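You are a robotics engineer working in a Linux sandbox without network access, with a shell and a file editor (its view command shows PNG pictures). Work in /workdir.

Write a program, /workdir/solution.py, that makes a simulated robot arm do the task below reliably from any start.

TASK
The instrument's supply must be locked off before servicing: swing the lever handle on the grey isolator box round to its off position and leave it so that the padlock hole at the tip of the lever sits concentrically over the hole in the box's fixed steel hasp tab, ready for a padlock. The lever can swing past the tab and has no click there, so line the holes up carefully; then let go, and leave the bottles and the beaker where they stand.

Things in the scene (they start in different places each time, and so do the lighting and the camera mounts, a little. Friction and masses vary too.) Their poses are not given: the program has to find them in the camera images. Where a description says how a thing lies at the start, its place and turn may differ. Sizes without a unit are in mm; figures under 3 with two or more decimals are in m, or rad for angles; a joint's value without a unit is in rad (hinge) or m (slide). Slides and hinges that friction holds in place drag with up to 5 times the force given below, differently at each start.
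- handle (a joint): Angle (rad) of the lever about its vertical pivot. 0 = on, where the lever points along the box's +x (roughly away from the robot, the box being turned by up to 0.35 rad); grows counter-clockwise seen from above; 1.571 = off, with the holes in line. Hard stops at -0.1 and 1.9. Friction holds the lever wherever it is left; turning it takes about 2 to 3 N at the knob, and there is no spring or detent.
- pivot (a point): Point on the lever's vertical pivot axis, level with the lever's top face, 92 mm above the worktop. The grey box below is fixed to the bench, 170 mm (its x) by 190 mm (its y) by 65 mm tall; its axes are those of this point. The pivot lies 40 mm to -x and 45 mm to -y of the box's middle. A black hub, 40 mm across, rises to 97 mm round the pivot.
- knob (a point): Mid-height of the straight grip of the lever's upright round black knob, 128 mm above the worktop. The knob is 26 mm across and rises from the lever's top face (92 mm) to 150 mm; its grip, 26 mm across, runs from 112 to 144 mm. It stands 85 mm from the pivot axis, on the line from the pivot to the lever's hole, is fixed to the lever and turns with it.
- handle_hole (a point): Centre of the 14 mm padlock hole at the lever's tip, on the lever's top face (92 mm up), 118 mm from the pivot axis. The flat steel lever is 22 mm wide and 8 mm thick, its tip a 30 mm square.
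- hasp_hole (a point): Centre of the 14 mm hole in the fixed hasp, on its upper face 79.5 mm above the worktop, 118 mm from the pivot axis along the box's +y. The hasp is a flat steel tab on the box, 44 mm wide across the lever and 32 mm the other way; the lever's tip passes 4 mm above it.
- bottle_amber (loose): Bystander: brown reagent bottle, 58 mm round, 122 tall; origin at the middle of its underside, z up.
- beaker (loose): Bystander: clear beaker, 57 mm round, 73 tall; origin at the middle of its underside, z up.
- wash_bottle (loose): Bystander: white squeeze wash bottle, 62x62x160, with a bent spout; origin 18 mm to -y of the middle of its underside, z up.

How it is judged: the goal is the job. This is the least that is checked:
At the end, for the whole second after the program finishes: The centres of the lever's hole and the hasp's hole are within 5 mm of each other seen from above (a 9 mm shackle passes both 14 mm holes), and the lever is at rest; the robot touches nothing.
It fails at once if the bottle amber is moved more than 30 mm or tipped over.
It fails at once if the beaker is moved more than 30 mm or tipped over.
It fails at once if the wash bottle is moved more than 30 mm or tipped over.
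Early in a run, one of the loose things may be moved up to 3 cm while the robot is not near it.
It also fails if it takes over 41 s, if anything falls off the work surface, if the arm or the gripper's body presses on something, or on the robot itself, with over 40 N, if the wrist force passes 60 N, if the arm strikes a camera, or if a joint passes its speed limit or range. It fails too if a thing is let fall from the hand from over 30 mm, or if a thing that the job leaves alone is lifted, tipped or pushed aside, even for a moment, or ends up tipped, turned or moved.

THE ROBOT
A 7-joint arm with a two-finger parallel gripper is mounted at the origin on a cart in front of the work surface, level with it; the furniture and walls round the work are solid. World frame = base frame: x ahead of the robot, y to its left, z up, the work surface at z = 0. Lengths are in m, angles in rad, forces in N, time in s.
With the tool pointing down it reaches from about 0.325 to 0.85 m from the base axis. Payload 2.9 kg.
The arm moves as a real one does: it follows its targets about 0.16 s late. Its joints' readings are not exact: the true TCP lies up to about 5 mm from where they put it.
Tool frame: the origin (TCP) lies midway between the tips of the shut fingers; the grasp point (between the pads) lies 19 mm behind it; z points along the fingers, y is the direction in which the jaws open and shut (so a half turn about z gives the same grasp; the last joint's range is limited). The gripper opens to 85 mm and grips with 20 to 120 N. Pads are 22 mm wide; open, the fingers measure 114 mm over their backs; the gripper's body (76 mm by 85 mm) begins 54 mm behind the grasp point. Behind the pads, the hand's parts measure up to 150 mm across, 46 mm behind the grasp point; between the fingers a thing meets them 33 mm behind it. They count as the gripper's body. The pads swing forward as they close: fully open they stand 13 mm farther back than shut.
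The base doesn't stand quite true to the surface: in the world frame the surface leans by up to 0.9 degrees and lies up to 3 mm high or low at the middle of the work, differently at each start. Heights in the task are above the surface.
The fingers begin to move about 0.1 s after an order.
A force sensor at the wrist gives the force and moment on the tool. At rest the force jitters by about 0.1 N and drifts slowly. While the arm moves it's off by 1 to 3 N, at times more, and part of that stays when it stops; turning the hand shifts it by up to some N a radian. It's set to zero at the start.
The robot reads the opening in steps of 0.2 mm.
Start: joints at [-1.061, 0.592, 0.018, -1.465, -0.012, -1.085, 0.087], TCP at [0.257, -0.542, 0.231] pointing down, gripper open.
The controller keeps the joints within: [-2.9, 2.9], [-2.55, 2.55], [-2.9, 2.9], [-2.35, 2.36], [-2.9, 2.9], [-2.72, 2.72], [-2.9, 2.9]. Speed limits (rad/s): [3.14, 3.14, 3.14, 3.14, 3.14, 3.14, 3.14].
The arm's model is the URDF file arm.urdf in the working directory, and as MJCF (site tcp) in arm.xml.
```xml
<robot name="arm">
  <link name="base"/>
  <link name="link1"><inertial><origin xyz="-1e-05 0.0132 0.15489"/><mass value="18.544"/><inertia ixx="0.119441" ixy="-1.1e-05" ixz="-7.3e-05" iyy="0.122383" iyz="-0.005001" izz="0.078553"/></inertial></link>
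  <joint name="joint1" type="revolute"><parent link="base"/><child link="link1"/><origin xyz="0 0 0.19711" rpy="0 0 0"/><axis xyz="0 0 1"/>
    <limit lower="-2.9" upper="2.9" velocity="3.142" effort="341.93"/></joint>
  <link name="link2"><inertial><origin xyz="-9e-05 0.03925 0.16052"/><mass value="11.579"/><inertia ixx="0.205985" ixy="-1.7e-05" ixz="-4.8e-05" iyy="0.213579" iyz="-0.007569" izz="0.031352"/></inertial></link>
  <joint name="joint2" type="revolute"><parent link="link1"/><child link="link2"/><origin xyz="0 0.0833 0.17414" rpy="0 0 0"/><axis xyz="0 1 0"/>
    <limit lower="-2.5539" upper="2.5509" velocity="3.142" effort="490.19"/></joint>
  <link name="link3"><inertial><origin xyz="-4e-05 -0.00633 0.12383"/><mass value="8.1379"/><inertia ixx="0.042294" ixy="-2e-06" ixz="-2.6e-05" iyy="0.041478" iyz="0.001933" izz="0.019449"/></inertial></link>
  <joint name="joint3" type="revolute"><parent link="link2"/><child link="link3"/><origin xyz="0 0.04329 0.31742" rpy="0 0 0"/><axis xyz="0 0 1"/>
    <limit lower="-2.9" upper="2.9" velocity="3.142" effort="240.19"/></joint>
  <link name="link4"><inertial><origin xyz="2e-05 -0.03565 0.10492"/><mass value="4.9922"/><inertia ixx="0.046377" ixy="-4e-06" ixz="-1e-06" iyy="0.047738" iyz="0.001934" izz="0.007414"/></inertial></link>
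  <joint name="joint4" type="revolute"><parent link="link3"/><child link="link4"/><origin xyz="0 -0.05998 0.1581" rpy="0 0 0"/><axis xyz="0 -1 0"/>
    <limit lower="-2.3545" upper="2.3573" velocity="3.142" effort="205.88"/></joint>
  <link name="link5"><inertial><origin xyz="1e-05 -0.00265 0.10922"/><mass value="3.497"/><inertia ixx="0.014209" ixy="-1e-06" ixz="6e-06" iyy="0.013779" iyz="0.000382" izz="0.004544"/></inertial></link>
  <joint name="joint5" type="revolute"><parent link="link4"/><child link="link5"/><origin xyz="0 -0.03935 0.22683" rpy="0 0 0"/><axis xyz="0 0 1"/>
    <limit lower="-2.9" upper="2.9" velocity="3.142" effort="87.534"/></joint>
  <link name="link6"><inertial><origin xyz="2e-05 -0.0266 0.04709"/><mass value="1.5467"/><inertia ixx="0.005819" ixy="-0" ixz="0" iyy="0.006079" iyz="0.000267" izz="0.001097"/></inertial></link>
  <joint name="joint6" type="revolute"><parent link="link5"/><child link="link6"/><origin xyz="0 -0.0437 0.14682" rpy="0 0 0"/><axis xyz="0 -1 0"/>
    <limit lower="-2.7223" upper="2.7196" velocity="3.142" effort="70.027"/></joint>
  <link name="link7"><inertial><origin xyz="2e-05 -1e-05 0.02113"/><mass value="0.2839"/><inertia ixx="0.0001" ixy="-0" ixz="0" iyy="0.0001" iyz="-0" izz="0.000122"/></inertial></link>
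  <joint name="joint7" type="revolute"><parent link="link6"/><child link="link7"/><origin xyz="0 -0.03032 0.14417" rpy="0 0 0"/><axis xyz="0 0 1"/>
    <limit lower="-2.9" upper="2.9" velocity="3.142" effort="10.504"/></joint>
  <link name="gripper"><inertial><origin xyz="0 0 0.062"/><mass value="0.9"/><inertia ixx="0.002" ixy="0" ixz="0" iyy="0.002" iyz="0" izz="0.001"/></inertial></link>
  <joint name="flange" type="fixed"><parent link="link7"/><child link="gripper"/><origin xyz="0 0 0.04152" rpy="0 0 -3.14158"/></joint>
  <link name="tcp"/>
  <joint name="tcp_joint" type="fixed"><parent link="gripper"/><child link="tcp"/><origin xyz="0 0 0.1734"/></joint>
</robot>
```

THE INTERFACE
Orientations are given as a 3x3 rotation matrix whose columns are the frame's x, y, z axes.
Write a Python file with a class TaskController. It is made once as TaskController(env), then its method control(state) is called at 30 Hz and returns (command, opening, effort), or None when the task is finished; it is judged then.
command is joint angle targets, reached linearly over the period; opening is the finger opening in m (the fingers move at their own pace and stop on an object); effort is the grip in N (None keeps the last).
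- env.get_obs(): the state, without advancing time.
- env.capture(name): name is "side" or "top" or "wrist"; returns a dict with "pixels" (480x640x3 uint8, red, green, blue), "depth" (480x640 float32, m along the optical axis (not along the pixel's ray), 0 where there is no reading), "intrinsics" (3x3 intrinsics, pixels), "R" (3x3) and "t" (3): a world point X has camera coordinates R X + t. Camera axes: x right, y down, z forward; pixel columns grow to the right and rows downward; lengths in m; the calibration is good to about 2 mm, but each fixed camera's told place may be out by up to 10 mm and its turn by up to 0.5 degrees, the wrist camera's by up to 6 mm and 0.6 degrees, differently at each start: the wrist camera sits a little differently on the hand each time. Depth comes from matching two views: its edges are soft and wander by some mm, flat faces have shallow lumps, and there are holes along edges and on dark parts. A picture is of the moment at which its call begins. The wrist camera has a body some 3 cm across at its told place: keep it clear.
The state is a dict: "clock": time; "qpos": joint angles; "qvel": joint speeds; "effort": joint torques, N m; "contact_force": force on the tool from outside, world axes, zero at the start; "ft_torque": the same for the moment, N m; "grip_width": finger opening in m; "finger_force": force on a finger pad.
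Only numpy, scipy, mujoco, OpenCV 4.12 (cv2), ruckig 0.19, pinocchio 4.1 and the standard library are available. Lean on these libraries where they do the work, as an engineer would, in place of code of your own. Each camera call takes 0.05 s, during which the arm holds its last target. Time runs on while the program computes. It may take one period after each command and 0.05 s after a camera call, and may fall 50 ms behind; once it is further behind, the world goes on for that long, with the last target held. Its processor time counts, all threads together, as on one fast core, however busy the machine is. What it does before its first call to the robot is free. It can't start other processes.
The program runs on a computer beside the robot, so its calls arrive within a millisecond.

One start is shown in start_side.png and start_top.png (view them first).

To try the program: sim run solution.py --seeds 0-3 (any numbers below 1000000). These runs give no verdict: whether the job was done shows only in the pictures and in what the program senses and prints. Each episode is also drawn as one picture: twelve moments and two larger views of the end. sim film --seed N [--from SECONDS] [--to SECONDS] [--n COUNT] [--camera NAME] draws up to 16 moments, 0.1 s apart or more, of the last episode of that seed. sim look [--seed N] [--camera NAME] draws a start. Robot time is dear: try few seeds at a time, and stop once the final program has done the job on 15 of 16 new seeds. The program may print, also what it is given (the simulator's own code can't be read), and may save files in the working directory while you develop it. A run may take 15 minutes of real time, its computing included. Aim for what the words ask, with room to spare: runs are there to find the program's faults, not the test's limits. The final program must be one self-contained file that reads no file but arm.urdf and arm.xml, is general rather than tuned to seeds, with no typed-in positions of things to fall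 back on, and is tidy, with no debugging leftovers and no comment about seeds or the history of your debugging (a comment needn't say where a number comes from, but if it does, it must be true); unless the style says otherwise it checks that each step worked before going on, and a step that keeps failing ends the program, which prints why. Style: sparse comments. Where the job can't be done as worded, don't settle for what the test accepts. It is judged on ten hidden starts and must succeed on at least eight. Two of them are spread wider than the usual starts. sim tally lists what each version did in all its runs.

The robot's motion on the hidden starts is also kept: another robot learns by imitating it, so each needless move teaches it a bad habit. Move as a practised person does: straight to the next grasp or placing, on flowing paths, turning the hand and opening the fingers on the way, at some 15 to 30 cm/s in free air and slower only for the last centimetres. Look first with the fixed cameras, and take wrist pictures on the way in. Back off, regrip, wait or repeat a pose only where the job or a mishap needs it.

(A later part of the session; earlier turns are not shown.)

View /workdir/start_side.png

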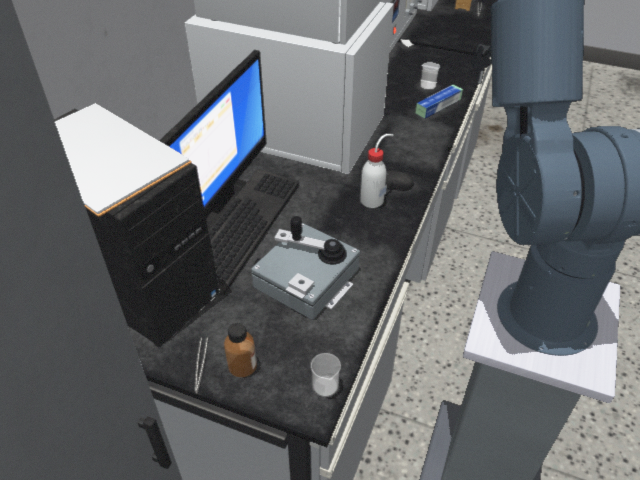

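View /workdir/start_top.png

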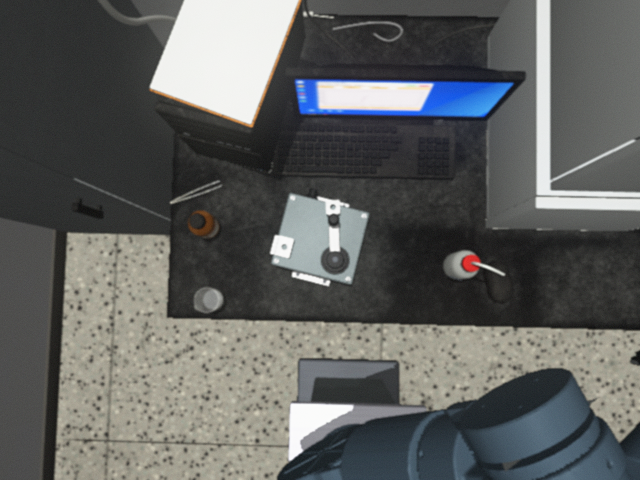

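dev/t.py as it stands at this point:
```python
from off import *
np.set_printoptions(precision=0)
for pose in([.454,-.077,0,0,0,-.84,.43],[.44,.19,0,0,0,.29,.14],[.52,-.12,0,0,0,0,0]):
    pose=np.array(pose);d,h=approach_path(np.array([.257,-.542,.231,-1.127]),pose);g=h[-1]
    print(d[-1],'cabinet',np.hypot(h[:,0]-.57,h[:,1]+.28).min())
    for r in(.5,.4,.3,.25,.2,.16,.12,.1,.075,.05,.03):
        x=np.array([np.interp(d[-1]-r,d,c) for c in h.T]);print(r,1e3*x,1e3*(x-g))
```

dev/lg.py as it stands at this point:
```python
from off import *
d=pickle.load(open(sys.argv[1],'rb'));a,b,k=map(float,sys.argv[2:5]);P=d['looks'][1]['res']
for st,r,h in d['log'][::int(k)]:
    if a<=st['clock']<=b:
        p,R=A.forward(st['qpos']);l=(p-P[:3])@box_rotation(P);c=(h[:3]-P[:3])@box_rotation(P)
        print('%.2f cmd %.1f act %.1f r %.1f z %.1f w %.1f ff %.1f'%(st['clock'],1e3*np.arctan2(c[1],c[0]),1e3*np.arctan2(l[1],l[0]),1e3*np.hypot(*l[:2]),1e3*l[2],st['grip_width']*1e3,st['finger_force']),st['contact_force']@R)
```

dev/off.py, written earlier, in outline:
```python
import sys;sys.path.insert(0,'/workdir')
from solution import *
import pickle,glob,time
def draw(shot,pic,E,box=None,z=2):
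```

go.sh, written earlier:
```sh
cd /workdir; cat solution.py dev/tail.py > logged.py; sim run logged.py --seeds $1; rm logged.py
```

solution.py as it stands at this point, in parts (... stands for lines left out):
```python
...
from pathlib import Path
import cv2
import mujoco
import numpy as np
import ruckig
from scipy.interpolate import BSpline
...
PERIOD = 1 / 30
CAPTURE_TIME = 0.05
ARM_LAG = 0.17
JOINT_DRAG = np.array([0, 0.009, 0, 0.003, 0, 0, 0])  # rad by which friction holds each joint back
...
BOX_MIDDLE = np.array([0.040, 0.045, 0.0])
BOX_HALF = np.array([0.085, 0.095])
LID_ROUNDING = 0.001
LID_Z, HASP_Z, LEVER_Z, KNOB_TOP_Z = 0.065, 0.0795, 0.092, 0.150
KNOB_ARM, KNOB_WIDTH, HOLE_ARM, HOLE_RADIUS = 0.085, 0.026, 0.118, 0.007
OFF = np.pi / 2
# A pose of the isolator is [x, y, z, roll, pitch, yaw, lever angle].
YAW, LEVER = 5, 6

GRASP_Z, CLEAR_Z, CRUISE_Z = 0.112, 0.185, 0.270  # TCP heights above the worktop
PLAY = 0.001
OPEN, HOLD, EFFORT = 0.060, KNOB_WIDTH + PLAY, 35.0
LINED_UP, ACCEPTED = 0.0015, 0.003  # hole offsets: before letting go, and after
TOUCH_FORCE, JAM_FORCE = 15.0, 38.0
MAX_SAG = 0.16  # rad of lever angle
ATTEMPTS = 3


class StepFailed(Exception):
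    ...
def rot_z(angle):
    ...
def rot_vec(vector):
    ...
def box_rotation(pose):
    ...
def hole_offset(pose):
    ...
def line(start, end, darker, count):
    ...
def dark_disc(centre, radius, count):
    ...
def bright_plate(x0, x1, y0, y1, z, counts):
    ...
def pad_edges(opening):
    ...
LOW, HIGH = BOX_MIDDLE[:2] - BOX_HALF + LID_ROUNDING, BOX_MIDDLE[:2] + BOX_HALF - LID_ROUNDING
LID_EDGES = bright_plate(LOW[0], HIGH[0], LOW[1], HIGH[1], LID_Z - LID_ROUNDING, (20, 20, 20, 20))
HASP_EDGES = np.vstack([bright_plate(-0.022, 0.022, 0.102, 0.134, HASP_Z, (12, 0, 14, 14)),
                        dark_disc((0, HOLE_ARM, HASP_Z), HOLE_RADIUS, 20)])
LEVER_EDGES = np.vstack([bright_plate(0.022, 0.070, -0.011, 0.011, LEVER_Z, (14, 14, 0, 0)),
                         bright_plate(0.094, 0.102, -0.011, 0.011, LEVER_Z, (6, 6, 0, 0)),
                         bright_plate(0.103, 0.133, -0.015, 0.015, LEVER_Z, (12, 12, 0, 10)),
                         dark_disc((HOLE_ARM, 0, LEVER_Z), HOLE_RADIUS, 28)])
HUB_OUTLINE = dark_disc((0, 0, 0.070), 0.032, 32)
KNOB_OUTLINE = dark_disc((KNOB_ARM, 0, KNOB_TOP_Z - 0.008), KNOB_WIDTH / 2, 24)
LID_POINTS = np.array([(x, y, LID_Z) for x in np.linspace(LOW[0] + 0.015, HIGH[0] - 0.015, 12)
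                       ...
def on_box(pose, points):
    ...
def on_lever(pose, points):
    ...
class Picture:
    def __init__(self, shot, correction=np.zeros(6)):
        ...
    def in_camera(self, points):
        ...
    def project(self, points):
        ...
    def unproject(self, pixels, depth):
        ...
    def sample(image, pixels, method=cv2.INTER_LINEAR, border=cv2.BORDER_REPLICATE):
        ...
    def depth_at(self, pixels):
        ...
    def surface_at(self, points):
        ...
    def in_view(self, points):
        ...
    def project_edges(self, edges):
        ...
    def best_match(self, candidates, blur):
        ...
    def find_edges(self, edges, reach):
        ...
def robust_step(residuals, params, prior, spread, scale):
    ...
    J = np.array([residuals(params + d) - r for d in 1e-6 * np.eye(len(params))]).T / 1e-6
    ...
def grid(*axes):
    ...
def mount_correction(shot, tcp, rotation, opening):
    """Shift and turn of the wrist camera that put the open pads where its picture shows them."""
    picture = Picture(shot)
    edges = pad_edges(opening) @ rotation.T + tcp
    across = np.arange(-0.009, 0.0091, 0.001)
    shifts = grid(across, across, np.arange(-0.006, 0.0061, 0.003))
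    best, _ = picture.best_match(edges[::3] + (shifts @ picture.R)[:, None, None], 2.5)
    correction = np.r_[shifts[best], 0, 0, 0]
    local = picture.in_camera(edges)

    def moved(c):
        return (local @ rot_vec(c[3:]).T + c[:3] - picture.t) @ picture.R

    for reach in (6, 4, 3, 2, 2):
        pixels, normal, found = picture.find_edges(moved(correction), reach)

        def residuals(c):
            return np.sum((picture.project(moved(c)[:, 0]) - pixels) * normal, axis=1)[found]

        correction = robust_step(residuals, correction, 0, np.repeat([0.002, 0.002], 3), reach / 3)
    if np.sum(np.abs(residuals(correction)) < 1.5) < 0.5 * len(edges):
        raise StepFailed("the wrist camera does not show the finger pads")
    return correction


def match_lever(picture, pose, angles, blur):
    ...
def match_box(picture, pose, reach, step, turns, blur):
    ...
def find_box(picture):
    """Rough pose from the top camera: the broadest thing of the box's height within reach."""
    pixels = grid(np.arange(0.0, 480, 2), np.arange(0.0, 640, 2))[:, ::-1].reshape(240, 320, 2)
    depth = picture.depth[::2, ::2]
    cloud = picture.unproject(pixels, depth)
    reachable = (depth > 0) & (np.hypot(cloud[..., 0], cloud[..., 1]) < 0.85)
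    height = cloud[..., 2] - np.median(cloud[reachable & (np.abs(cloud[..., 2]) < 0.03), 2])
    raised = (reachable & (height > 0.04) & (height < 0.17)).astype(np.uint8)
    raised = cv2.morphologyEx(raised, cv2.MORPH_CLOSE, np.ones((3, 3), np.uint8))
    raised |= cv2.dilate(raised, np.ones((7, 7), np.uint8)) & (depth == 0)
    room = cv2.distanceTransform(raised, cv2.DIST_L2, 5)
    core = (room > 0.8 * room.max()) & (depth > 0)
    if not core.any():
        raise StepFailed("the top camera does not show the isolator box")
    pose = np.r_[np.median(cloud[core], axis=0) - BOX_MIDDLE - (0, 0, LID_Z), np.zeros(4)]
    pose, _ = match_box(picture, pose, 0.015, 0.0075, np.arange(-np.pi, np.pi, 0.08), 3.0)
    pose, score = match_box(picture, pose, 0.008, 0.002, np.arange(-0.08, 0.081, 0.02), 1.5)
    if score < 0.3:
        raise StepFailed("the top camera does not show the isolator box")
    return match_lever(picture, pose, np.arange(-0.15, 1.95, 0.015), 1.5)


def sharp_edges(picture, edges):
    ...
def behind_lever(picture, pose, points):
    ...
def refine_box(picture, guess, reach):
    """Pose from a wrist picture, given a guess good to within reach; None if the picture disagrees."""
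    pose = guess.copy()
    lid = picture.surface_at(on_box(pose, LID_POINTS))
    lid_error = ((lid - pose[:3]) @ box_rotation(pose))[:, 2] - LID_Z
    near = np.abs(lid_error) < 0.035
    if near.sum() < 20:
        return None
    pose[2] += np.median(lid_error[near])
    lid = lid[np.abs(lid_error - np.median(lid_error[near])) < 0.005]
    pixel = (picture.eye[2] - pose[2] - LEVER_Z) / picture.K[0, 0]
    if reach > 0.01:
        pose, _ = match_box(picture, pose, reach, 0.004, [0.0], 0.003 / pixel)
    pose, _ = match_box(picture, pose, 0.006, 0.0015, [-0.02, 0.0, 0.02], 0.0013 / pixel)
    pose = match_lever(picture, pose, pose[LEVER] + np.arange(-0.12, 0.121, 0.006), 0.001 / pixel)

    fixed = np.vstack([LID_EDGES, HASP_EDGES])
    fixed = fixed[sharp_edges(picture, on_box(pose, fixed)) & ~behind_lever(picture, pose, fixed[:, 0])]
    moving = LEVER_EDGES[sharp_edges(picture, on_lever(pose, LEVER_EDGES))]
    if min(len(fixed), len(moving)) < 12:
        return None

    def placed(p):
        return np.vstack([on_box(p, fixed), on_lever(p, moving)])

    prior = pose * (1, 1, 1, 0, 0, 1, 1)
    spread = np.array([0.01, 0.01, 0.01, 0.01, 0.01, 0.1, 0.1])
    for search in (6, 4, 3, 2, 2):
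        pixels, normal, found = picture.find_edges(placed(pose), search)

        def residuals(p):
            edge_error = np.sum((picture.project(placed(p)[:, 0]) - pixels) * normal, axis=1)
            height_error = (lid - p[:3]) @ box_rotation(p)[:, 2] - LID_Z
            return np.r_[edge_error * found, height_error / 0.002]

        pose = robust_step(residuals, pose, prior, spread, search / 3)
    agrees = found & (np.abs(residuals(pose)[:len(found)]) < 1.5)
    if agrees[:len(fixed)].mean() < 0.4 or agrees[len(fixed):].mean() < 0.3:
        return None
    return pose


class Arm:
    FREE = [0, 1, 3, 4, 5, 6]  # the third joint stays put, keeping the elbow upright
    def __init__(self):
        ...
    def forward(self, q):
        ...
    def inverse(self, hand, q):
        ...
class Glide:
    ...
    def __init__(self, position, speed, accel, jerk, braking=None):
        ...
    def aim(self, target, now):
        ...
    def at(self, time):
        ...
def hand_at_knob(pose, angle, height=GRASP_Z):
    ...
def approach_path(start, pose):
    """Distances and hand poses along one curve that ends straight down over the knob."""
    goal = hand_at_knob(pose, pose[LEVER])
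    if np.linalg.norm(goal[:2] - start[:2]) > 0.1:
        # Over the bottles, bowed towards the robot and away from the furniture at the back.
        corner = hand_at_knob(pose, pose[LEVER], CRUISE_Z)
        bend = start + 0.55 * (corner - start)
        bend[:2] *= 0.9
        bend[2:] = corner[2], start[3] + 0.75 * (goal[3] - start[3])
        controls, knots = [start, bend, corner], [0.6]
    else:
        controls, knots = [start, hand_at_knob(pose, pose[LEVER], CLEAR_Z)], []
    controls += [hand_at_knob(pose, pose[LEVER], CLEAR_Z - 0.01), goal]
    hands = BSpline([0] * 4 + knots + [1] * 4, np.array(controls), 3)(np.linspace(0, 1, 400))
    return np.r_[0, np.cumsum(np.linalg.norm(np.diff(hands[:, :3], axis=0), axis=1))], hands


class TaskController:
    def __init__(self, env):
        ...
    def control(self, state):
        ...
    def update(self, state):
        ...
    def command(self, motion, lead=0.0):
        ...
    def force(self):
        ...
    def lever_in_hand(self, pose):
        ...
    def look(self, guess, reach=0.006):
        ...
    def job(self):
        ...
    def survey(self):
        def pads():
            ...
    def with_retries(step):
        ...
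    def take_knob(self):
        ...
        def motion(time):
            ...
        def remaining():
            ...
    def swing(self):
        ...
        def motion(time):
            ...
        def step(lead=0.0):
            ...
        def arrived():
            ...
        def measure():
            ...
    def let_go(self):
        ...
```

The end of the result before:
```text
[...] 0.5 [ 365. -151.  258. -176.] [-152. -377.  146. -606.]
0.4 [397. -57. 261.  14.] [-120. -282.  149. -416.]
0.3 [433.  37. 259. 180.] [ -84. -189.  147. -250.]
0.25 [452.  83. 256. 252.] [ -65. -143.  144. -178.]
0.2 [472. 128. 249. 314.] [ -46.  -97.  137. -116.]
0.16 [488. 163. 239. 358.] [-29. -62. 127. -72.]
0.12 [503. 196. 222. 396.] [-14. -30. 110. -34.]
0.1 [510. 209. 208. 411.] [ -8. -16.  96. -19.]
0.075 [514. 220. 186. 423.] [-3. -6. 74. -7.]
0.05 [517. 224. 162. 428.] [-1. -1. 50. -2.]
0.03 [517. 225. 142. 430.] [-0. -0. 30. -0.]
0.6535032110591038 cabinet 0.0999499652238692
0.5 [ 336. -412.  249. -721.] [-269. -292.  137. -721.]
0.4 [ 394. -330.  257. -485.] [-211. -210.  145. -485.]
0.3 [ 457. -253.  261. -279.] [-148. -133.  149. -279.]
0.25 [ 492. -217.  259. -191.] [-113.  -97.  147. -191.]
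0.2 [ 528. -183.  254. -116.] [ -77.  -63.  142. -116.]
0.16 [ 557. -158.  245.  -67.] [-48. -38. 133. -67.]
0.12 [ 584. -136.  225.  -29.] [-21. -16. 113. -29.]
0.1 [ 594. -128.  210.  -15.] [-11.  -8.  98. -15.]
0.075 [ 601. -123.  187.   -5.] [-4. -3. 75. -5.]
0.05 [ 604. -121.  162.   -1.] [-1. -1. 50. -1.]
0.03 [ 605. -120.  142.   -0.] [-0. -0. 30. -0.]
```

```bash
cd /workdir; python - <<'E'
s=open('/workdir/solution.py').read()
s=s.replace("""        bend = start + 0.55 * (corner - start)
        bend[:2] *= 0.9
""","""        bend = start + 0.6 * (corner - start)
        bend[:2] *= min(1.0, BOW_RADIUS / np.linalg.norm(bend[:2]))
""").replace("PLAY = 0.001\n","BOW_RADIUS = 0.38\nPLAY = 0.001\n")
open('/workdir/solution.py','w').write(s)
E
python dev/t.py | grep -E "cabinet|^0.16|^0.075"; rm dev/r_*; sh dev/go.sh 0-3
```

```text
0.6411795754208766 cabinet 0.1693512157324886
0.16 [ 478. -136.  246. -455.] [-54. -25. 134. -45.]
0.075 [ 528. -113.  187. -413.] [-4. -2. 75. -3.]
0.9083947444793005 cabinet 0.2330588155706288
0.16 [488. 166. 241. 352.] [-29. -60. 129. -78.]
0.075 [515. 220. 187. 423.] [-3. -5. 75. -7.]
0.6860863632719848 cabinet 0.14345376996315332
0.16 [ 544. -138.  243.  -62.] [-61. -18. 131. -62.]
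0.075 [ 600. -121.  187.   -5.] [-5. -1. 75. -5.]
seed 0: ran (7.85 s, 0.07 s of it while the program computed)
  peaks (forces smoothed over 0.04 s; joint_speed as a share of its limit): {'wrist_N': 10.21, 'joint_speed': 0.34}
  printed:
    look 2.23 [453.8, -76.7, -1.7, 20.0, 4.8, -842.6, 446.5]
    look 2.62 [454.2, -77.0, -1.7, 13.4, 7.0, -844.2, 437.6]
    look 4.43 [454.9, -77.7, -2.4, 13.5, 6.5, -841.5, 1168.1]
    look 5.28 [454.4, -77.8, -1.9, 10.9, 13.4, -844.0, 1573.1]
    look 6.47 [453.6, -77.9, -1.7, 9.3, 14.9, -845.6, 1572.6]
    Lever off: the holes are 0.2 mm apart.
    /workdir/dev/r_-0.0779.pkl [ 2.7  3.1 -1.  -0.1 -2.  -2.6]
seed 1: ran (9.18 s, 0.07 s of it while the program computed)
  peaks (forces smoothed over 0.04 s; joint_speed as a share of its limit): {'wrist_N': 11.06, 'joint_speed': 0.37}
  printed:
    look 3.20 [440.5, 192.6, -2.4, 0.5, 15.4, 292.1, 141.0]
    look 3.58 [441.2, 192.4, -2.1, -6.1, 16.6, 291.7, 139.2]
    look 5.67 [441.7, 193.6, -3.0, -3.3, 19.6, 293.0, 1176.9]
    look 6.62 [441.5, 193.3, -2.2, -9.5, 21.3, 291.5, 1574.3]
    look 7.80 [441.6, 192.9, -2.0, -8.7, 20.8, 291.5, 1579.5]
    Lever off: the holes are 1.0 mm apart.
    /workdir/dev/r_0.1929.pkl [-3.3  2.  -0.4 -0.  -0.8 -0.6]
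seed 2: ran (8.38 s, 0.07 s of it while the program computed)
  peaks (forces smoothed over 0.04 s; joint_speed as a share of its limit): {'wrist_N': 10.58, 'joint_speed': 0.36}
  printed:
    look 2.57 [432.4, -8.5, -3.9, 5.8, 4.3, 46.0, 315.7]
    look 2.95 [432.4, -8.4, -4.6, 7.1, -0.4, 41.6, 312.5]
    look 4.87 [432.1, -7.7, -4.6, 8.0, 4.7, 46.4, 1149.1]
    look 5.82 [431.4, -7.8, -3.7, 2.9, 9.5, 41.2, 1572.8]
    look 7.00 [431.9, -7.5, -4.1, 9.9, 7.4, 42.2, 1575.3]
    Lever off: the holes are 0.5 mm apart.
    /workdir/dev/r_-0.0075.pkl [1.  3.6 1.7 0.  2.4 1.9]
seed 3: ran (8.61 s, 0.06 s of it while the program computed)
  peaks (forces smoothed over 0.04 s; joint_speed as a share of its limit): {'wrist_N': 14.08, 'joint_speed': 0.35}
  printed:
    look 2.56 [438.2, 53.9, -5.9, 7.9, -4.7, -177.4, 9.2]
    look 2.94 [438.6, 53.6, -6.0, 5.9, -4.8, -179.6, 8.9]
    look 5.12 [439.7, 53.5, -6.8, 4.5, -4.3, -177.5, 1167.0]
    look 6.04 [439.4, 53.2, -6.0, -1.0, -0.5, -179.2, 1571.2]
    look 7.22 [439.1, 52.8, -5.9, -0.5, -0.7, -179.6, 1572.6]
    Lever off: the holes are 0.2 mm apart.
    /workdir/dev/r_0.0528.pkl [ 0.9 -0.2 -2.7  0.2 -1.  -1.1]
seed 0 drawn, picture: /workdir/pics/film_16_0.png
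seed 1 drawn, picture: /workdir/pics/film_16_1.png
seed 2 drawn, picture: /workdir/pics/film_16_2.png
seed 3 drawn, picture: /workdir/pics/film_16_3.png
4 run
```

```bash
cd /workdir; python dev/lg.py dev/r_0.0528.pkl 2.5 8 2
cat > dev/sp.py <<'E'
from off import *
d=pickle.load(open(sys.argv[1],'rb'));L=d['log'];t=np.array([s['clock'] for s,_,_ in L]);P=np.array([A.forward(s['qpos'])[0] for s,_,_ in L])
print((np.linalg.norm(np.diff(P,axis=0),axis=1)/np.diff(t)*100).round().astype(int).tolist())
E
python dev/sp.py dev/r_0.0528.pkl
```

View /workdir/pics/film_16_0.png

```text
2.56 cmd -604.8 act -1180.9 r 101.9 z 262.8 w 60.0 ff 0.0 [-1.07  0.09 -0.56]
2.67 cmd -368.3 act -889.5 r 85.0 z 255.2 w 60.0 ff 0.0 [ 0.07 -0.5   0.29]
2.74 cmd -236.4 act -720.9 r 79.5 z 248.6 w 60.0 ff 0.0 [-0.16 -1.04 -0.11]
2.81 cmd -145.5 act -569.1 r 77.0 z 241.3 w 60.0 ff 0.0 [-0.39  0.62 -1.  ]
2.88 cmd -86.7 act -393.5 r 76.8 z 230.7 w 60.0 ff 0.0 [ 0.26 -0.48 -0.04]
2.94 cmd -37.2 act -275.4 r 77.5 z 218.1 w 60.0 ff 0.0 [-0.29  0.26  0.09]
3.06 cmd -8.6 act -116.7 r 81.4 z 195.7 w 60.0 ff 0.0 [-0.43  0.38  0.08]
3.12 cmd -0.8 act -58.8 r 84.1 z 184.4 w 60.0 ff 0.0 [-0.78 -0.9   0.42]
3.19 cmd 4.2 act -29.2 r 84.8 z 173.6 w 60.0 ff 0.0 [-0.79  0.04  0.06]
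3.26 cmd 7.8 act -8.4 r 84.5 z 162.4 w 60.0 ff 0.0 [-0.36 -0.35  0.27]
3.33 cmd 9.9 act 0.6 r 84.5 z 152.8 w 60.0 ff 0.0 [-0.26  0.31 -0.2 ]
3.39 cmd 9.7 act 7.7 r 84.5 z 144.1 w 60.0 ff 0.0 [-0.95  0.45  0.16]
3.46 cmd 9.5 act 5.9 r 84.5 z 135.9 w 60.0 ff 0.0 [-0.71  0.02  0.04]
3.52 cmd 9.2 act 3.2 r 83.6 z 127.9 w 60.0 ff 0.0 [-0.73 -0.06  0.36]
3.59 cmd 9.0 act 0.2 r 82.8 z 121.2 w 56.4 ff 0.0 [-0.68  0.05  0.25]
3.66 cmd 8.9 act -1.6 r 82.4 z 116.0 w 46.8 ff 0.0 [-0.53  0.18  0.35]
3.73 cmd 8.9 act -1.2 r 82.5 z 112.6 w 36.7 ff 0.0 [-0.58 -0.18  0.28]
3.79 cmd 8.9 act 1.2 r 83.0 z 111.1 w 27.7 ff 0.0 [-0.44 -0.09  0.46]
3.86 cmd 11.4 act 5.5 r 84.1 z 111.3 w 27.0 ff 0.0 [-1.02 -0.04 -0.1 ]
3.92 cmd 18.1 act 8.3 r 84.7 z 111.3 w 27.0 ff 0.0 [-0.24 -0.25 -0.28]
3.99 cmd 36.4 act 9.1 r 84.6 z 111.2 w 27.0 ff 0.0 [-0.58  0.16  0.32]
4.06 cmd 69.5 act 13.1 r 84.8 z 111.4 w 27.0 ff 0.2 [-0.28  0.56 -0.38]
4.12 cmd 119.6 act 14.7 r 84.6 z 111.4 w 27.0 ff 2.4 [ 0.42  5.06 -0.82]
4.19 cmd 188.8 act 21.4 r 84.3 z 111.4 w 27.0 ff 4.0 [1.63 8.5  1.43]
4.26 cmd 269.5 act 56.2 r 84.2 z 111.5 w 27.0 ff 4.4 [4.39 9.34 3.62]
4.33 cmd 355.2 act 107.8 r 84.2 z 111.5 w 27.0 ff 4.8 [ 8.25 10.57  6.83]
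4.39 cmd 442.4 act 175.2 r 83.8 z 111.7 w 27.0 ff 4.9 [ 7.99 10.51  3.75]
4.46 cmd 529.1 act 257.2 r 83.7 z 111.8 w 27.0 ff 5.0 [ 8.18 10.06  2.48]
4.53 cmd 615.2 act 343.9 r 83.8 z 111.7 w 27.0 ff 4.9 [8.17 9.7  2.77]
4.59 cmd 700.9 act 433.0 r 83.9 z 111.7 w 27.0 ff 4.6 [ 5.34  9.25 -0.7 ]
4.66 cmd 786.6 act 519.9 r 84.1 z 111.5 w 27.0 ff 4.1 [ 0.06  8.11 -5.55]
4.72 cmd 873.1 act 605.0 r 84.1 z 111.4 w 27.0 ff 4.1 [-0.33  7.77 -7.68]
4.79 cmd 959.3 act 692.7 r 84.2 z 111.5 w 27.0 ff 4.1 [-0.93  8.15 -5.29]
4.86 cmd 1044.5 act 781.1 r 84.2 z 111.5 w 27.0 ff 4.1 [ 0.16  7.64 -0.47]
4.92 cmd 1129.0 act 869.2 r 84.3 z 111.6 w 27.0 ff 4.1 [0.21 8.13 2.35]
4.99 cmd 1208.4 act 956.1 r 84.3 z 111.6 w 27.0 ff 4.1 [-0.72  7.62  3.03]
5.06 cmd 1280.0 act 1042.3 r 84.3 z 111.5 w 27.0 ff 4.1 [-0.5   8.13  3.97]
5.12 cmd 1366.6 act 1126.1 r 84.3 z 111.6 w 27.0 ff 4.1 [-0.7   8.12  5.46]
5.24 cmd 1438.3 act 1260.9 r 84.3 z 111.5 w 27.0 ff 4.0 [-1.65  8.08  6.33]
5.31 cmd 1480.5 act 1326.6 r 84.4 z 111.6 w 27.0 ff 3.9 [-1.65  7.42  8.64]
5.38 cmd 1517.1 act 1379.7 r 84.3 z 111.5 w 27.0 ff 3.9 [-1.75  7.55  8.08]
5.44 cmd 1545.5 act 1431.1 r 84.3 z 111.5 w 27.0 ff 3.8 [-2.3   6.75  5.97]
5.51 cmd 1565.6 act 1472.6 r 84.3 z 111.4 w 27.0 ff 3.7 [-2.77  6.56  5.  ]
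5.58 cmd 1578.2 act 1506.4 r 84.3 z 111.3 w 27.0 ff 3.6 [-3.2   6.47  0.88]
5.64 cmd 1583.9 act 1530.2 r 84.3 z 111.2 w 27.0 ff 3.5 [-4.26  6.14 -4.77]
5.71 cmd 1584.8 act 1545.0 r 84.4 z 110.9 w 27.0 ff 3.5 [-3.9   5.75 -6.8 ]
5.78 cmd 1585.7 act 1554.1 r 84.7 z 110.4 w 27.0 ff 3.4 [-4.39  6.17 -5.31]
5.84 cmd 1589.4 act 1556.4 r 84.7 z 110.3 w 27.0 ff 3.4 [-5.31  5.86 -4.67]
5.91 cmd 1592.0 act 1558.5 r 84.8 z 110.2 w 27.0 ff 3.4 [-4.58  5.78 -5.38]
5.97 cmd 1592.9 act 1561.1 r 84.8 z 110.1 w 27.0 ff 3.4 [-4.21  6.22 -5.89]
6.04 cmd 1593.6 act 1564.0 r 84.8 z 110.0 w 27.0 ff 3.4 [-4.04  5.9  -6.39]
6.16 cmd 1593.6 act 1566.6 r 84.9 z 109.9 w 27.0 ff 3.4 [-3.82  6.18 -6.81]
6.22 cmd 1593.6 act 1567.1 r 84.9 z 109.9 w 27.0 ff 3.4 [-3.77  5.89 -7.27]
6.29 cmd 1592.9 act 1598.6 r 84.6 z 108.8 w 35.3 ff 0.0 [-0.77 -2.27  0.48]
6.36 cmd 1591.9 act 1599.4 r 84.3 z 109.0 w 45.3 ff 0.0 [-0.94 -0.59  0.14]
6.42 cmd 1590.7 act 1594.2 r 84.7 z 110.2 w 55.2 ff 0.0 [-0.91 -0.91  0.87]
6.49 cmd 1589.5 act 1574.8 r 85.7 z 113.5 w 60.0 ff 0.0 [-1.03 -1.02  0.18]
6.56 cmd 1588.1 act 1554.7 r 86.8 z 117.7 w 60.0 ff 0.0 [-0.39 -0.11  0.47]
6.62 cmd 1586.7 act 1578.3 r 85.4 z 123.3 w 60.0 ff 0.0 [-0.37 -1.37  0.74]
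6.69 cmd 1585.2 act 1589.4 r 84.3 z 131.8 w 60.0 ff 0.0 [-0.56 -1.44  1.28]
6.76 cmd 1583.8 act 1572.5 r 85.2 z 142.8 w 60.0 ff 0.0 [ 0.15 -0.5   0.26]
6.83 cmd 1582.6 act 1560.2 r 85.5 z 154.7 w 60.0 ff 0.0 [-0.89 -0.93  0.57]
6.89 cmd 1581.5 act 1554.3 r 85.6 z 166.3 w 60.0 ff 0.0 [-1.11 -0.71  0.45]
6.96 cmd 1580.5 act 1547.7 r 85.8 z 176.3 w 60.0 ff 0.0 [-0.36 -0.83 -0.75]
7.03 cmd 1579.8 act 1549.9 r 86.1 z 183.3 w 60.0 ff 0.0 [-1.29 -0.63 -0.72]
7.09 cmd 1579.8 act 1559.0 r 86.3 z 186.1 w 60.0 ff 0.0 [-0.7  -0.46 -1.04]
7.16 cmd 1579.8 act 1573.1 r 85.6 z 185.7 w 60.0 ff 0.0 [-1.1  -0.92  0.7 ]
7.22 cmd 1579.8 act 1577.1 r 85.7 z 186.4 w 60.0 ff 0.0 [-0.66 -0.72 -0.22]
[0, 0, 0, 1, 0, 0, 0, 0, 3, 4, 6, 9, 12, 14, 16, 17, 19, 21, 23, 24, 26, 26, 27, 27, 27, 28, 28, 28, 28, 28, 28, 28, 28, 28, 28, 28, 28, 28, 28, 28, 28, 28, 28, 28, 28, 28, 28, 28, 28, 28, 28, 28, 28, 28, 28, 28, 28, 28, 28, 28, 28, 29, 29, 29, 28, 28, 28, 28, 28, 28, 28, 28, 28, 28, 27, 22, 20, 23, 26, 26, 24, 23, 23, 22, 20, 18, 17, 17, 17, 17, 15, 14, 13, 13, 12, 12, 12, 12, 11, 10, 8, 7, 6, 4, 3, 2, 1, 2, 2, 1, 1, 0, 1, 1, 0, 0, 1, 2, 4, 5, 6, 7, 8, 9, 10, 11, 11, 11, 11, 11, 11, 11, 11, 11, 11, 11, 11, 11, 11, 11, 11, 11, 11, 11, 11, 10, 10, 10, 9, 7, 7, 7, 7, 6, 5, 5, 5, 4, 3, 3, 2, 2, 2, 1, 0, 0, 0, 0, 0, 0, 0, 0, 0, 0, 0, 0, 4, 4, 0, 1, 1, 3, 5, 6, 7, 7, 8, 11, 12, 14, 16, 17, 18, 18, 18, 17, 16, 14, 12, 9, 6, 3, 2, 2, 1, 1, 1]
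```

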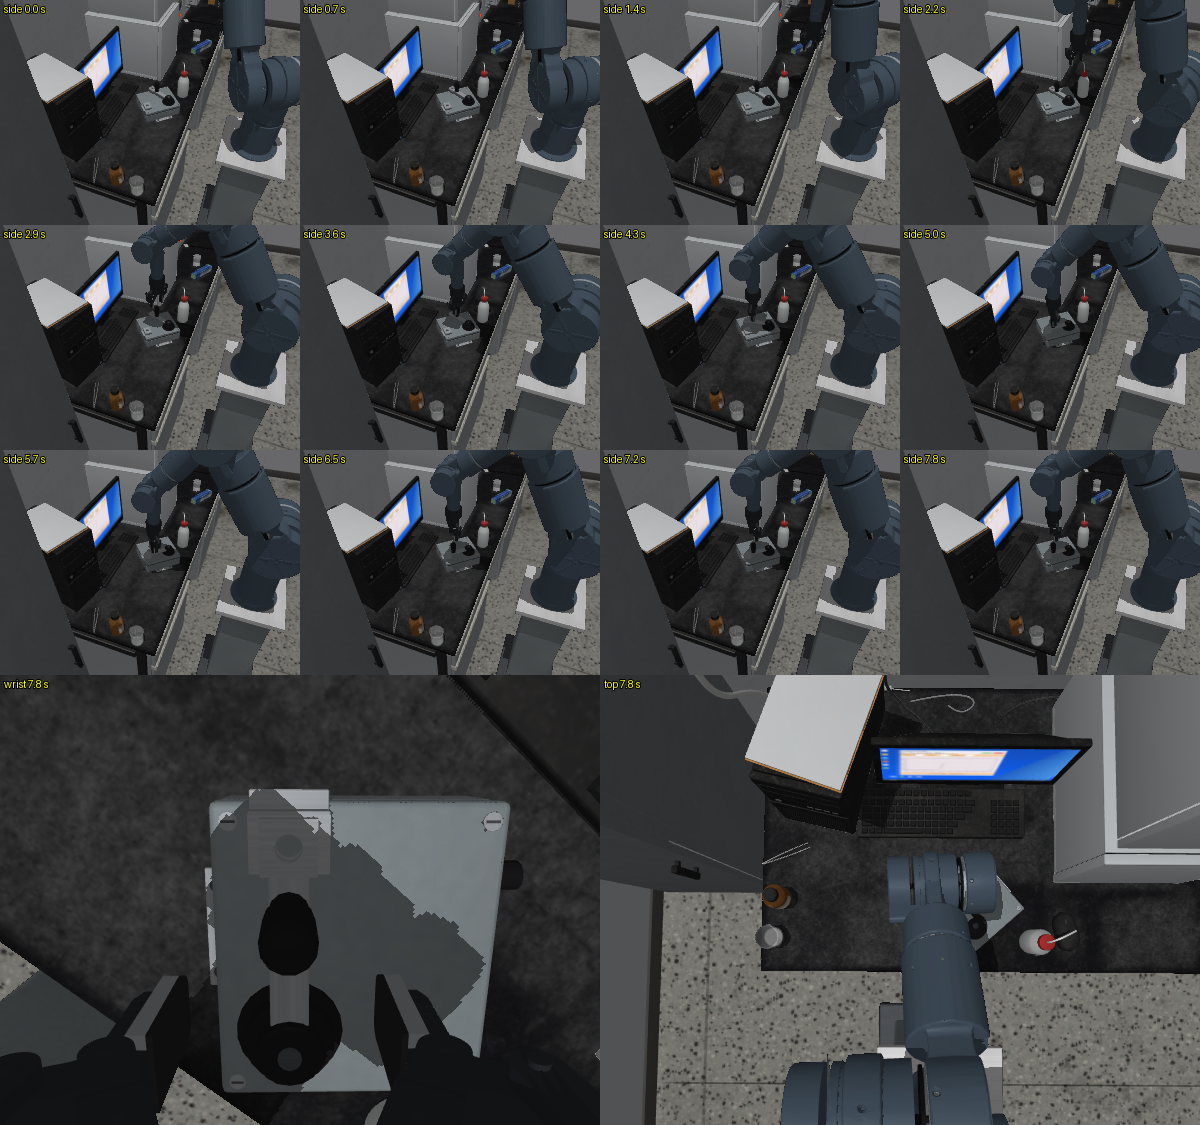

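```bash
cd /workdir; sh dev/go.sh 4-9 | grep -v drawn
cat > dev/mg.py <<'E'
import sys,re
src=open('/workdir/solution.py').read()
src=src.replace("    if agrees[:len(fixed)].mean()","    M.append((agrees[:len(fixed)].mean(),agrees[len(fixed):].mean()))\n    if agrees[:len(fixed)].mean()").replace("    if score < 0.3:","    M.append((score,0))\n    if score < 0.3:").replace("    if np.sum(np.abs(residuals(correction)) < 1.5)","    M.append((np.sum(np.abs(residuals(correction)) < 1.5)/len(edges),0))\n    if np.sum(np.abs(residuals(correction)) < 1.5)")
M=[];__file__='/workdir/solution.py';exec(src)
import pickle,glob
np.set_printoptions(precision=2,suppress=True,linewidth=200);A=Arm();rng=np.random.default_rng(0);ims=[]
for f in sorted(glob.glob('dev/r_*.pkl')):
    d=pickle.load(open(f,'rb'));M.clear();o=d['log'][0][0];mount_correction(d['wrist'],*A.forward(o['qpos']),o['grip_width']);top=find_box(Picture(d['top']))
    pics=[Picture(L['shot'],d['corr']) for L in d['looks']]
    for L,p in zip(d['looks'],pics):refine_box(p,L['guess'],L['reach'])
    print(f,np.array(M).T[0],np.array(M).T[1,2:],'top err',1e3*(top-d['looks'][1]['res'])[[0,1,2,5,6]])
    out=[]
    for i,(L,p) in enumerate(zip(d['looks'],pics)):
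        if L['res'] is None: continue
        e=[]
        for k in range(12):
            r=.025 if i==0 else .004;g=L['res']+np.r_[rng.uniform(-r,r,3)*[1,1,.7],0,0,rng.uniform(-.03,.03)*(1 if i==0 else .5),rng.uniform(-.06,.06)];x=refine_box(p,g,L['reach'])
            e.append(np.nan if x is None else 1e3*np.linalg.norm(on_lever(x,np.array([.085,0,.128]))-on_lever(L['res'],np.array([.085,0,.128]))) if i<2 else 118*abs(x[6]-L['res'][6]))
        out.append('%d:%.1f'%(np.isnan(e).sum(),np.nanmax(e)))
    # nearest approach of the fingertips to anything outside the box seen by the first wrist picture / top picture
    P=np.array([A.forward(s['qpos'])[0] for s,_,_ in d['log']]);C=[]
    for p in (pics[0],Picture(d['top'])):
        px=grid(np.arange(0.,480,2),np.arange(0.,640,2))[:,::-1];z=cv2.medianBlur(p.depth,3)[::2,::2].ravel();X=p.unproject(px,z)[z>.15];b=(X-L['res'][:3])@box_rotation(L['res'])-BOX_MIDDLE
        X=X[(X[:,2]>.09)&(X[:,0]>.37)&(X[:,2]<.6)&((abs(b[:,0])>.11)|(abs(b[:,1])>.12))&(np.linalg.norm(X-p.eye,axis=1)>.19)]
        if len(X):
            from scipy.spatial import cKDTree;dd,ii=cKDTree(X).query(P);C.append((round(dd.min()*1e3),X[ii[dd.argmin()]]))
    print('   ',out,C)
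    L=d['looks'][-2];u,v=pics[-2].project(on_box(L['res'],np.array([0,.118,.085]))).astype(int);im=L['shot']['pixels'][v-80:v+80,u-80:u+80,::-1].astype(float);im=(im-im.min())/(im.max()-im.min())*255;ims.append(cv2.resize(im.astype(np.uint8),None,fx=2,fy=2,interpolation=cv2.INTER_CUBIC))
ims+=[ims[0]*0]*(-len(ims)%5);cv2.imwrite('dev/a.png',np.vstack([np.hstack(ims[i:i+5]) for i in range(0,len(ims),5)]))
E
python dev/mg.py
```

View /workdir/dev/a.png

```text
seed 4: ran (8.66 s, 0.07 s of it while the program computed)
  peaks (forces smoothed over 0.04 s; joint_speed as a share of its limit): {'wrist_N': 12.82, 'joint_speed': 0.36}
  printed:
    look 2.84 [514.8, 36.7, -1.2, -1.6, 17.6, 86.4, 315.2]
    look 3.23 [515.8, 36.1, -0.5, -6.4, 19.4, 86.7, 314.7]
    look 5.14 [517.2, 37.2, -0.9, -3.0, 16.9, 87.4, 1172.2]
    look 6.09 [517.0, 37.1, -0.2, -8.7, 18.7, 85.7, 1576.5]
    look 7.28 [517.2, 35.9, -0.1, -14.1, 15.7, 84.6, 1580.6]
    Lever off: the holes are 1.2 mm apart.
    /workdir/dev/r_0.0359.pkl [ 0.8 -2.7  4.1  0.8 -0.8 -1.3]
seed 5: ran (8.88 s, 0.07 s of it while the program computed)
  peaks (forces smoothed over 0.04 s; joint_speed as a share of its limit): {'wrist_N': 16.09, 'joint_speed': 0.35}
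  printed:
    look 2.70 [432.7, 92.1, -3.2, 13.5, 2.9, -66.7, -10.5]
    look 3.08 [433.1, 92.3, -3.2, 6.9, 5.6, -66.1, -16.7]
    look 5.27 [433.4, 93.3, -4.2, 12.9, 6.9, -64.3, 1139.1]
    look 6.32 [432.7, 92.7, -2.8, 4.9, 14.1, -67.0, 1569.7]
    look 7.50 [433.0, 92.7, -3.2, 9.4, 10.1, -66.3, 1572.0]
    Lever off: the holes are 0.1 mm apart.
    /workdir/dev/r_0.0927.pkl [ 1.8 -5.   1.1  1.3  1.8  1.6]
seed 6: ran (8.42 s, 0.07 s of it while the program computed)
  peaks (forces smoothed over 0.04 s; joint_speed as a share of its limit): {'wrist_N': 4.24, 'joint_speed': 0.35}
  printed:
    look 2.88 [486.8, 62.1, -0.8, 0.2, 19.6, 68.2, 543.3]
    look 3.26 [487.7, 62.0, -0.6, 0.8, 20.1, 66.7, 542.8]
    look 4.97 [488.7, 62.8, -1.0, 1.9, 18.2, 68.2, 1141.0]
    look 5.86 [488.2, 62.3, -0.0, -6.1, 22.7, 65.1, 1575.6]
    look 7.04 [488.3, 61.9, -0.1, -3.3, 21.9, 66.2, 1582.2]
    Lever off: the holes are 1.3 mm apart.
    /workdir/dev/r_0.0619.pkl [ 2.5  0.8 -4.2  0.  -0.8 -1.5]
seed 7: ran (8.55 s, 0.07 s of it while the program computed)
  peaks (forces smoothed over 0.04 s; joint_speed as a share of its limit): {'wrist_N': 13.72, 'joint_speed': 0.34}
  printed:
    look 2.60 [411.6, 59.1, -4.2, 12.0, 5.7, -199.0, 124.4]
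    look 2.98 [412.5, 57.9, -2.8, 8.4, 9.3, -203.9, 129.0]
    look 5.03 [415.7, 58.7, -2.9, 9.7, 0.9, -203.3, 1165.2]
    look 5.98 [415.8, 58.6, -2.2, 3.7, 1.4, -204.6, 1575.7]
    look 7.17 [415.8, 56.9, -2.4, -3.8, -0.9, -206.4, 1579.3]
    Lever off: the holes are 1.0 mm apart.
    /workdir/dev/r_0.0569.pkl [-1.2  0.1 -1.4 -0.   0.4 -0.1]
seed 8: ran (8.52 s)
  peaks (forces smoothed over 0.04 s; joint_speed as a share of its limit): {'wrist_N': 8.19, 'joint_speed': 0.35}
  printed:
    look 2.93 [458.8, 116.4, -5.8, -3.0, 10.9, 277.4, 473.7]
    look 3.32 [459.1, 115.7, -4.6, -9.2, 14.1, 277.0, 466.5]
    look 5.13 [459.7, 117.4, -4.3, 2.9, 14.5, 278.2, 1142.1]
    look 5.95 [459.8, 117.1, -3.8, -3.7, 9.5, 272.6, 1575.3]
    look 7.13 [460.6, 115.7, -4.2, -11.1, 2.9, 270.4, 1588.6]
    Lever off: the holes are 2.1 mm apart.
    /workdir/dev/r_0.1157.pkl [-1.9  1.2 -0.9 -0.   2.3  2.4]
seed 9: ran (11.28 s)
  peaks (forces smoothed over 0.04 s; joint_speed as a share of its limit): {'wrist_N': 6.18, 'joint_speed': 0.39}
  printed:
    look 2.83 [498.3, 45.4, -2.3, 1.2, 7.5, 737.3, 377.8]
    look 3.22 [498.4, 44.7, -3.1, 6.3, 8.2, 726.3, 391.0]
    look 5.07 [496.3, 44.7, -4.1, 1.6, 18.2, 737.5, 1125.1]
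    look 5.82 [495.7, 43.5, -3.2, -10.5, 21.5, 731.0, 1577.8]
    look 7.00 [494.9, 44.8, -2.8, -3.6, 25.2, 732.6, 1602.3]
    look 8.75 [495.8, 43.8, -3.2, -9.9, 21.3, 730.5, 1583.1]
    look 9.90 [495.1, 44.7, -3.1, -2.4, 26.1, 731.8, 1559.1]
    Lever off: the holes are 1.4 mm apart.
    /workdir/dev/r_0.0447.pkl [ 2.8  0.1 -1.5  0.9  1.   0.4]
6 run
dev/r_-0.0075.pkl [0.93 0.62 0.9  0.87 0.76 1.   0.9 ] [0.84 0.9  0.8  0.45 0.61] top err [11.43  3.89 12.29 -3.23  2.5 ]
    ['0:0.2', '0:0.2', '0:0.0', '0:0.0', '0:0.0'] [(32, array([ 0.42, -0.09,  0.24])), (150, array([ 0.49, -0.2 ,  0.16]))]
dev/r_-0.0779.pkl [0.91 0.64 0.89 0.94 0.69 0.9  0.9 ] [0.94 0.99 0.96 0.56 0.7 ] top err [  9.03   0.39  -2.36 -17.41 -17.64]
    ['0:0.5', '0:0.2', '0:0.2', '0:0.0', '0:0.0'] [(9, array([ 0.38, -0.23,  0.25])), (103, array([ 0.42, -0.23,  0.16]))]
dev/r_0.0359.pkl [0.9  0.62 0.87 0.81 0.8  0.9  0.93] [0.83 0.64 0.8  0.39 0.42] top err [ -3.58   6.73  -4.57 -28.3    0.26]
    ['0:0.3', '0:0.1', '0:0.1', '0:0.0', '0:0.0'] [(34, array([ 0.48, -0.08,  0.24])), (125, array([ 0.48, -0.18,  0.16]))]
dev/r_0.0447.pkl [0.9  0.64 0.72 0.74 0.88 0.9  0.85 1.   0.73] [0.83 0.8  0.82 0.44 0.4  0.4  0.47] top err [ 11.87   5.01  -0.01  -7.94 -15.95]
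    ['0:0.4', '0:0.3', '0:0.0', '0:0.1', '0:0.3', '0:0.1', '0:0.1'] [(43, array([ 0.47, -0.03,  0.22])), (175, array([ 0.53, -0.17,  0.16]))]
dev/r_0.0528.pkl [0.9  0.56 0.94 0.88 0.79 0.96 0.9 ] [0.88 0.93 0.95 0.58 0.63] top err [  1.83  -5.98   6.93  -1.96 -23.87]
    ['0:0.3', '0:0.2', '0:0.1', '0:0.0', '0:0.0'] [(33, array([ 0.42, -0.1 ,  0.23])), (157, array([ 0.48, -0.23,  0.16]))]
dev/r_0.0569.pkl [0.88 0.56 0.79 0.8  0.73 0.94 0.88] [0.63 0.85 0.89 0.53 0.63] top err [  9.66   1.09   7.26   2.31 -24.04]
    ['0:0.4', '0:0.2', '0:0.1', '0:0.0', '0:0.0'] [(11, array([ 0.39, -0.13,  0.26])), (163, array([ 0.49, -0.22,  0.16]))]
dev/r_0.0619.pkl [0.88 0.63 0.9  0.92 0.87 1.   0.92] [0.81 0.87 0.81 0.49 0.74] top err [ 4.98 -1.55 10.44 -8.25 -2.76]
    ['0:0.3', '0:0.1', '0:0.0', '0:0.0', '0:0.0'] [(35, array([ 0.48, -0.02,  0.24])), (129, array([ 0.46, -0.19,  0.17]))]
dev/r_0.0927.pkl [0.91 0.56 0.88 0.93 0.78 0.82 0.88] [0.87 0.88 0.79 0.52 0.67] top err [  0.26   3.21 -11.36 -15.46 -28.28]
    ['0:0.3', '0:0.3', '0:0.1', '0:0.0', '0:0.0'] [(21, array([ 0.42, -0.07,  0.23])), (119, array([0.42, 0.3 , 0.1 ]))]
dev/r_0.1157.pkl [0.88 0.61 0.7  0.79 0.82 0.98 0.87] [0.64 0.92 0.85 0.55 0.69] top err [ 3.82 -0.14  7.88  1.42 -1.5 ]
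    ['0:1.4', '0:0.2', '0:0.0', '0:0.0', '0:0.0'] [(13, array([0.45, 0.04, 0.25])), (134, array([ 0.44, -0.21,  0.16]))]
dev/r_0.1929.pkl [0.91 0.61 0.78 0.79 0.78 1.   0.82] [0.9  0.8  0.87 0.49 0.58] top err [ -1.7   15.17   5.84 -13.27 -19.19]
    ['0:0.3', '0:0.2', '0:0.1', '0:0.4', '0:0.1'] [(35, array([0.45, 0.1 , 0.23])), (155, array([0.51, 0.42, 0.09]))]
```

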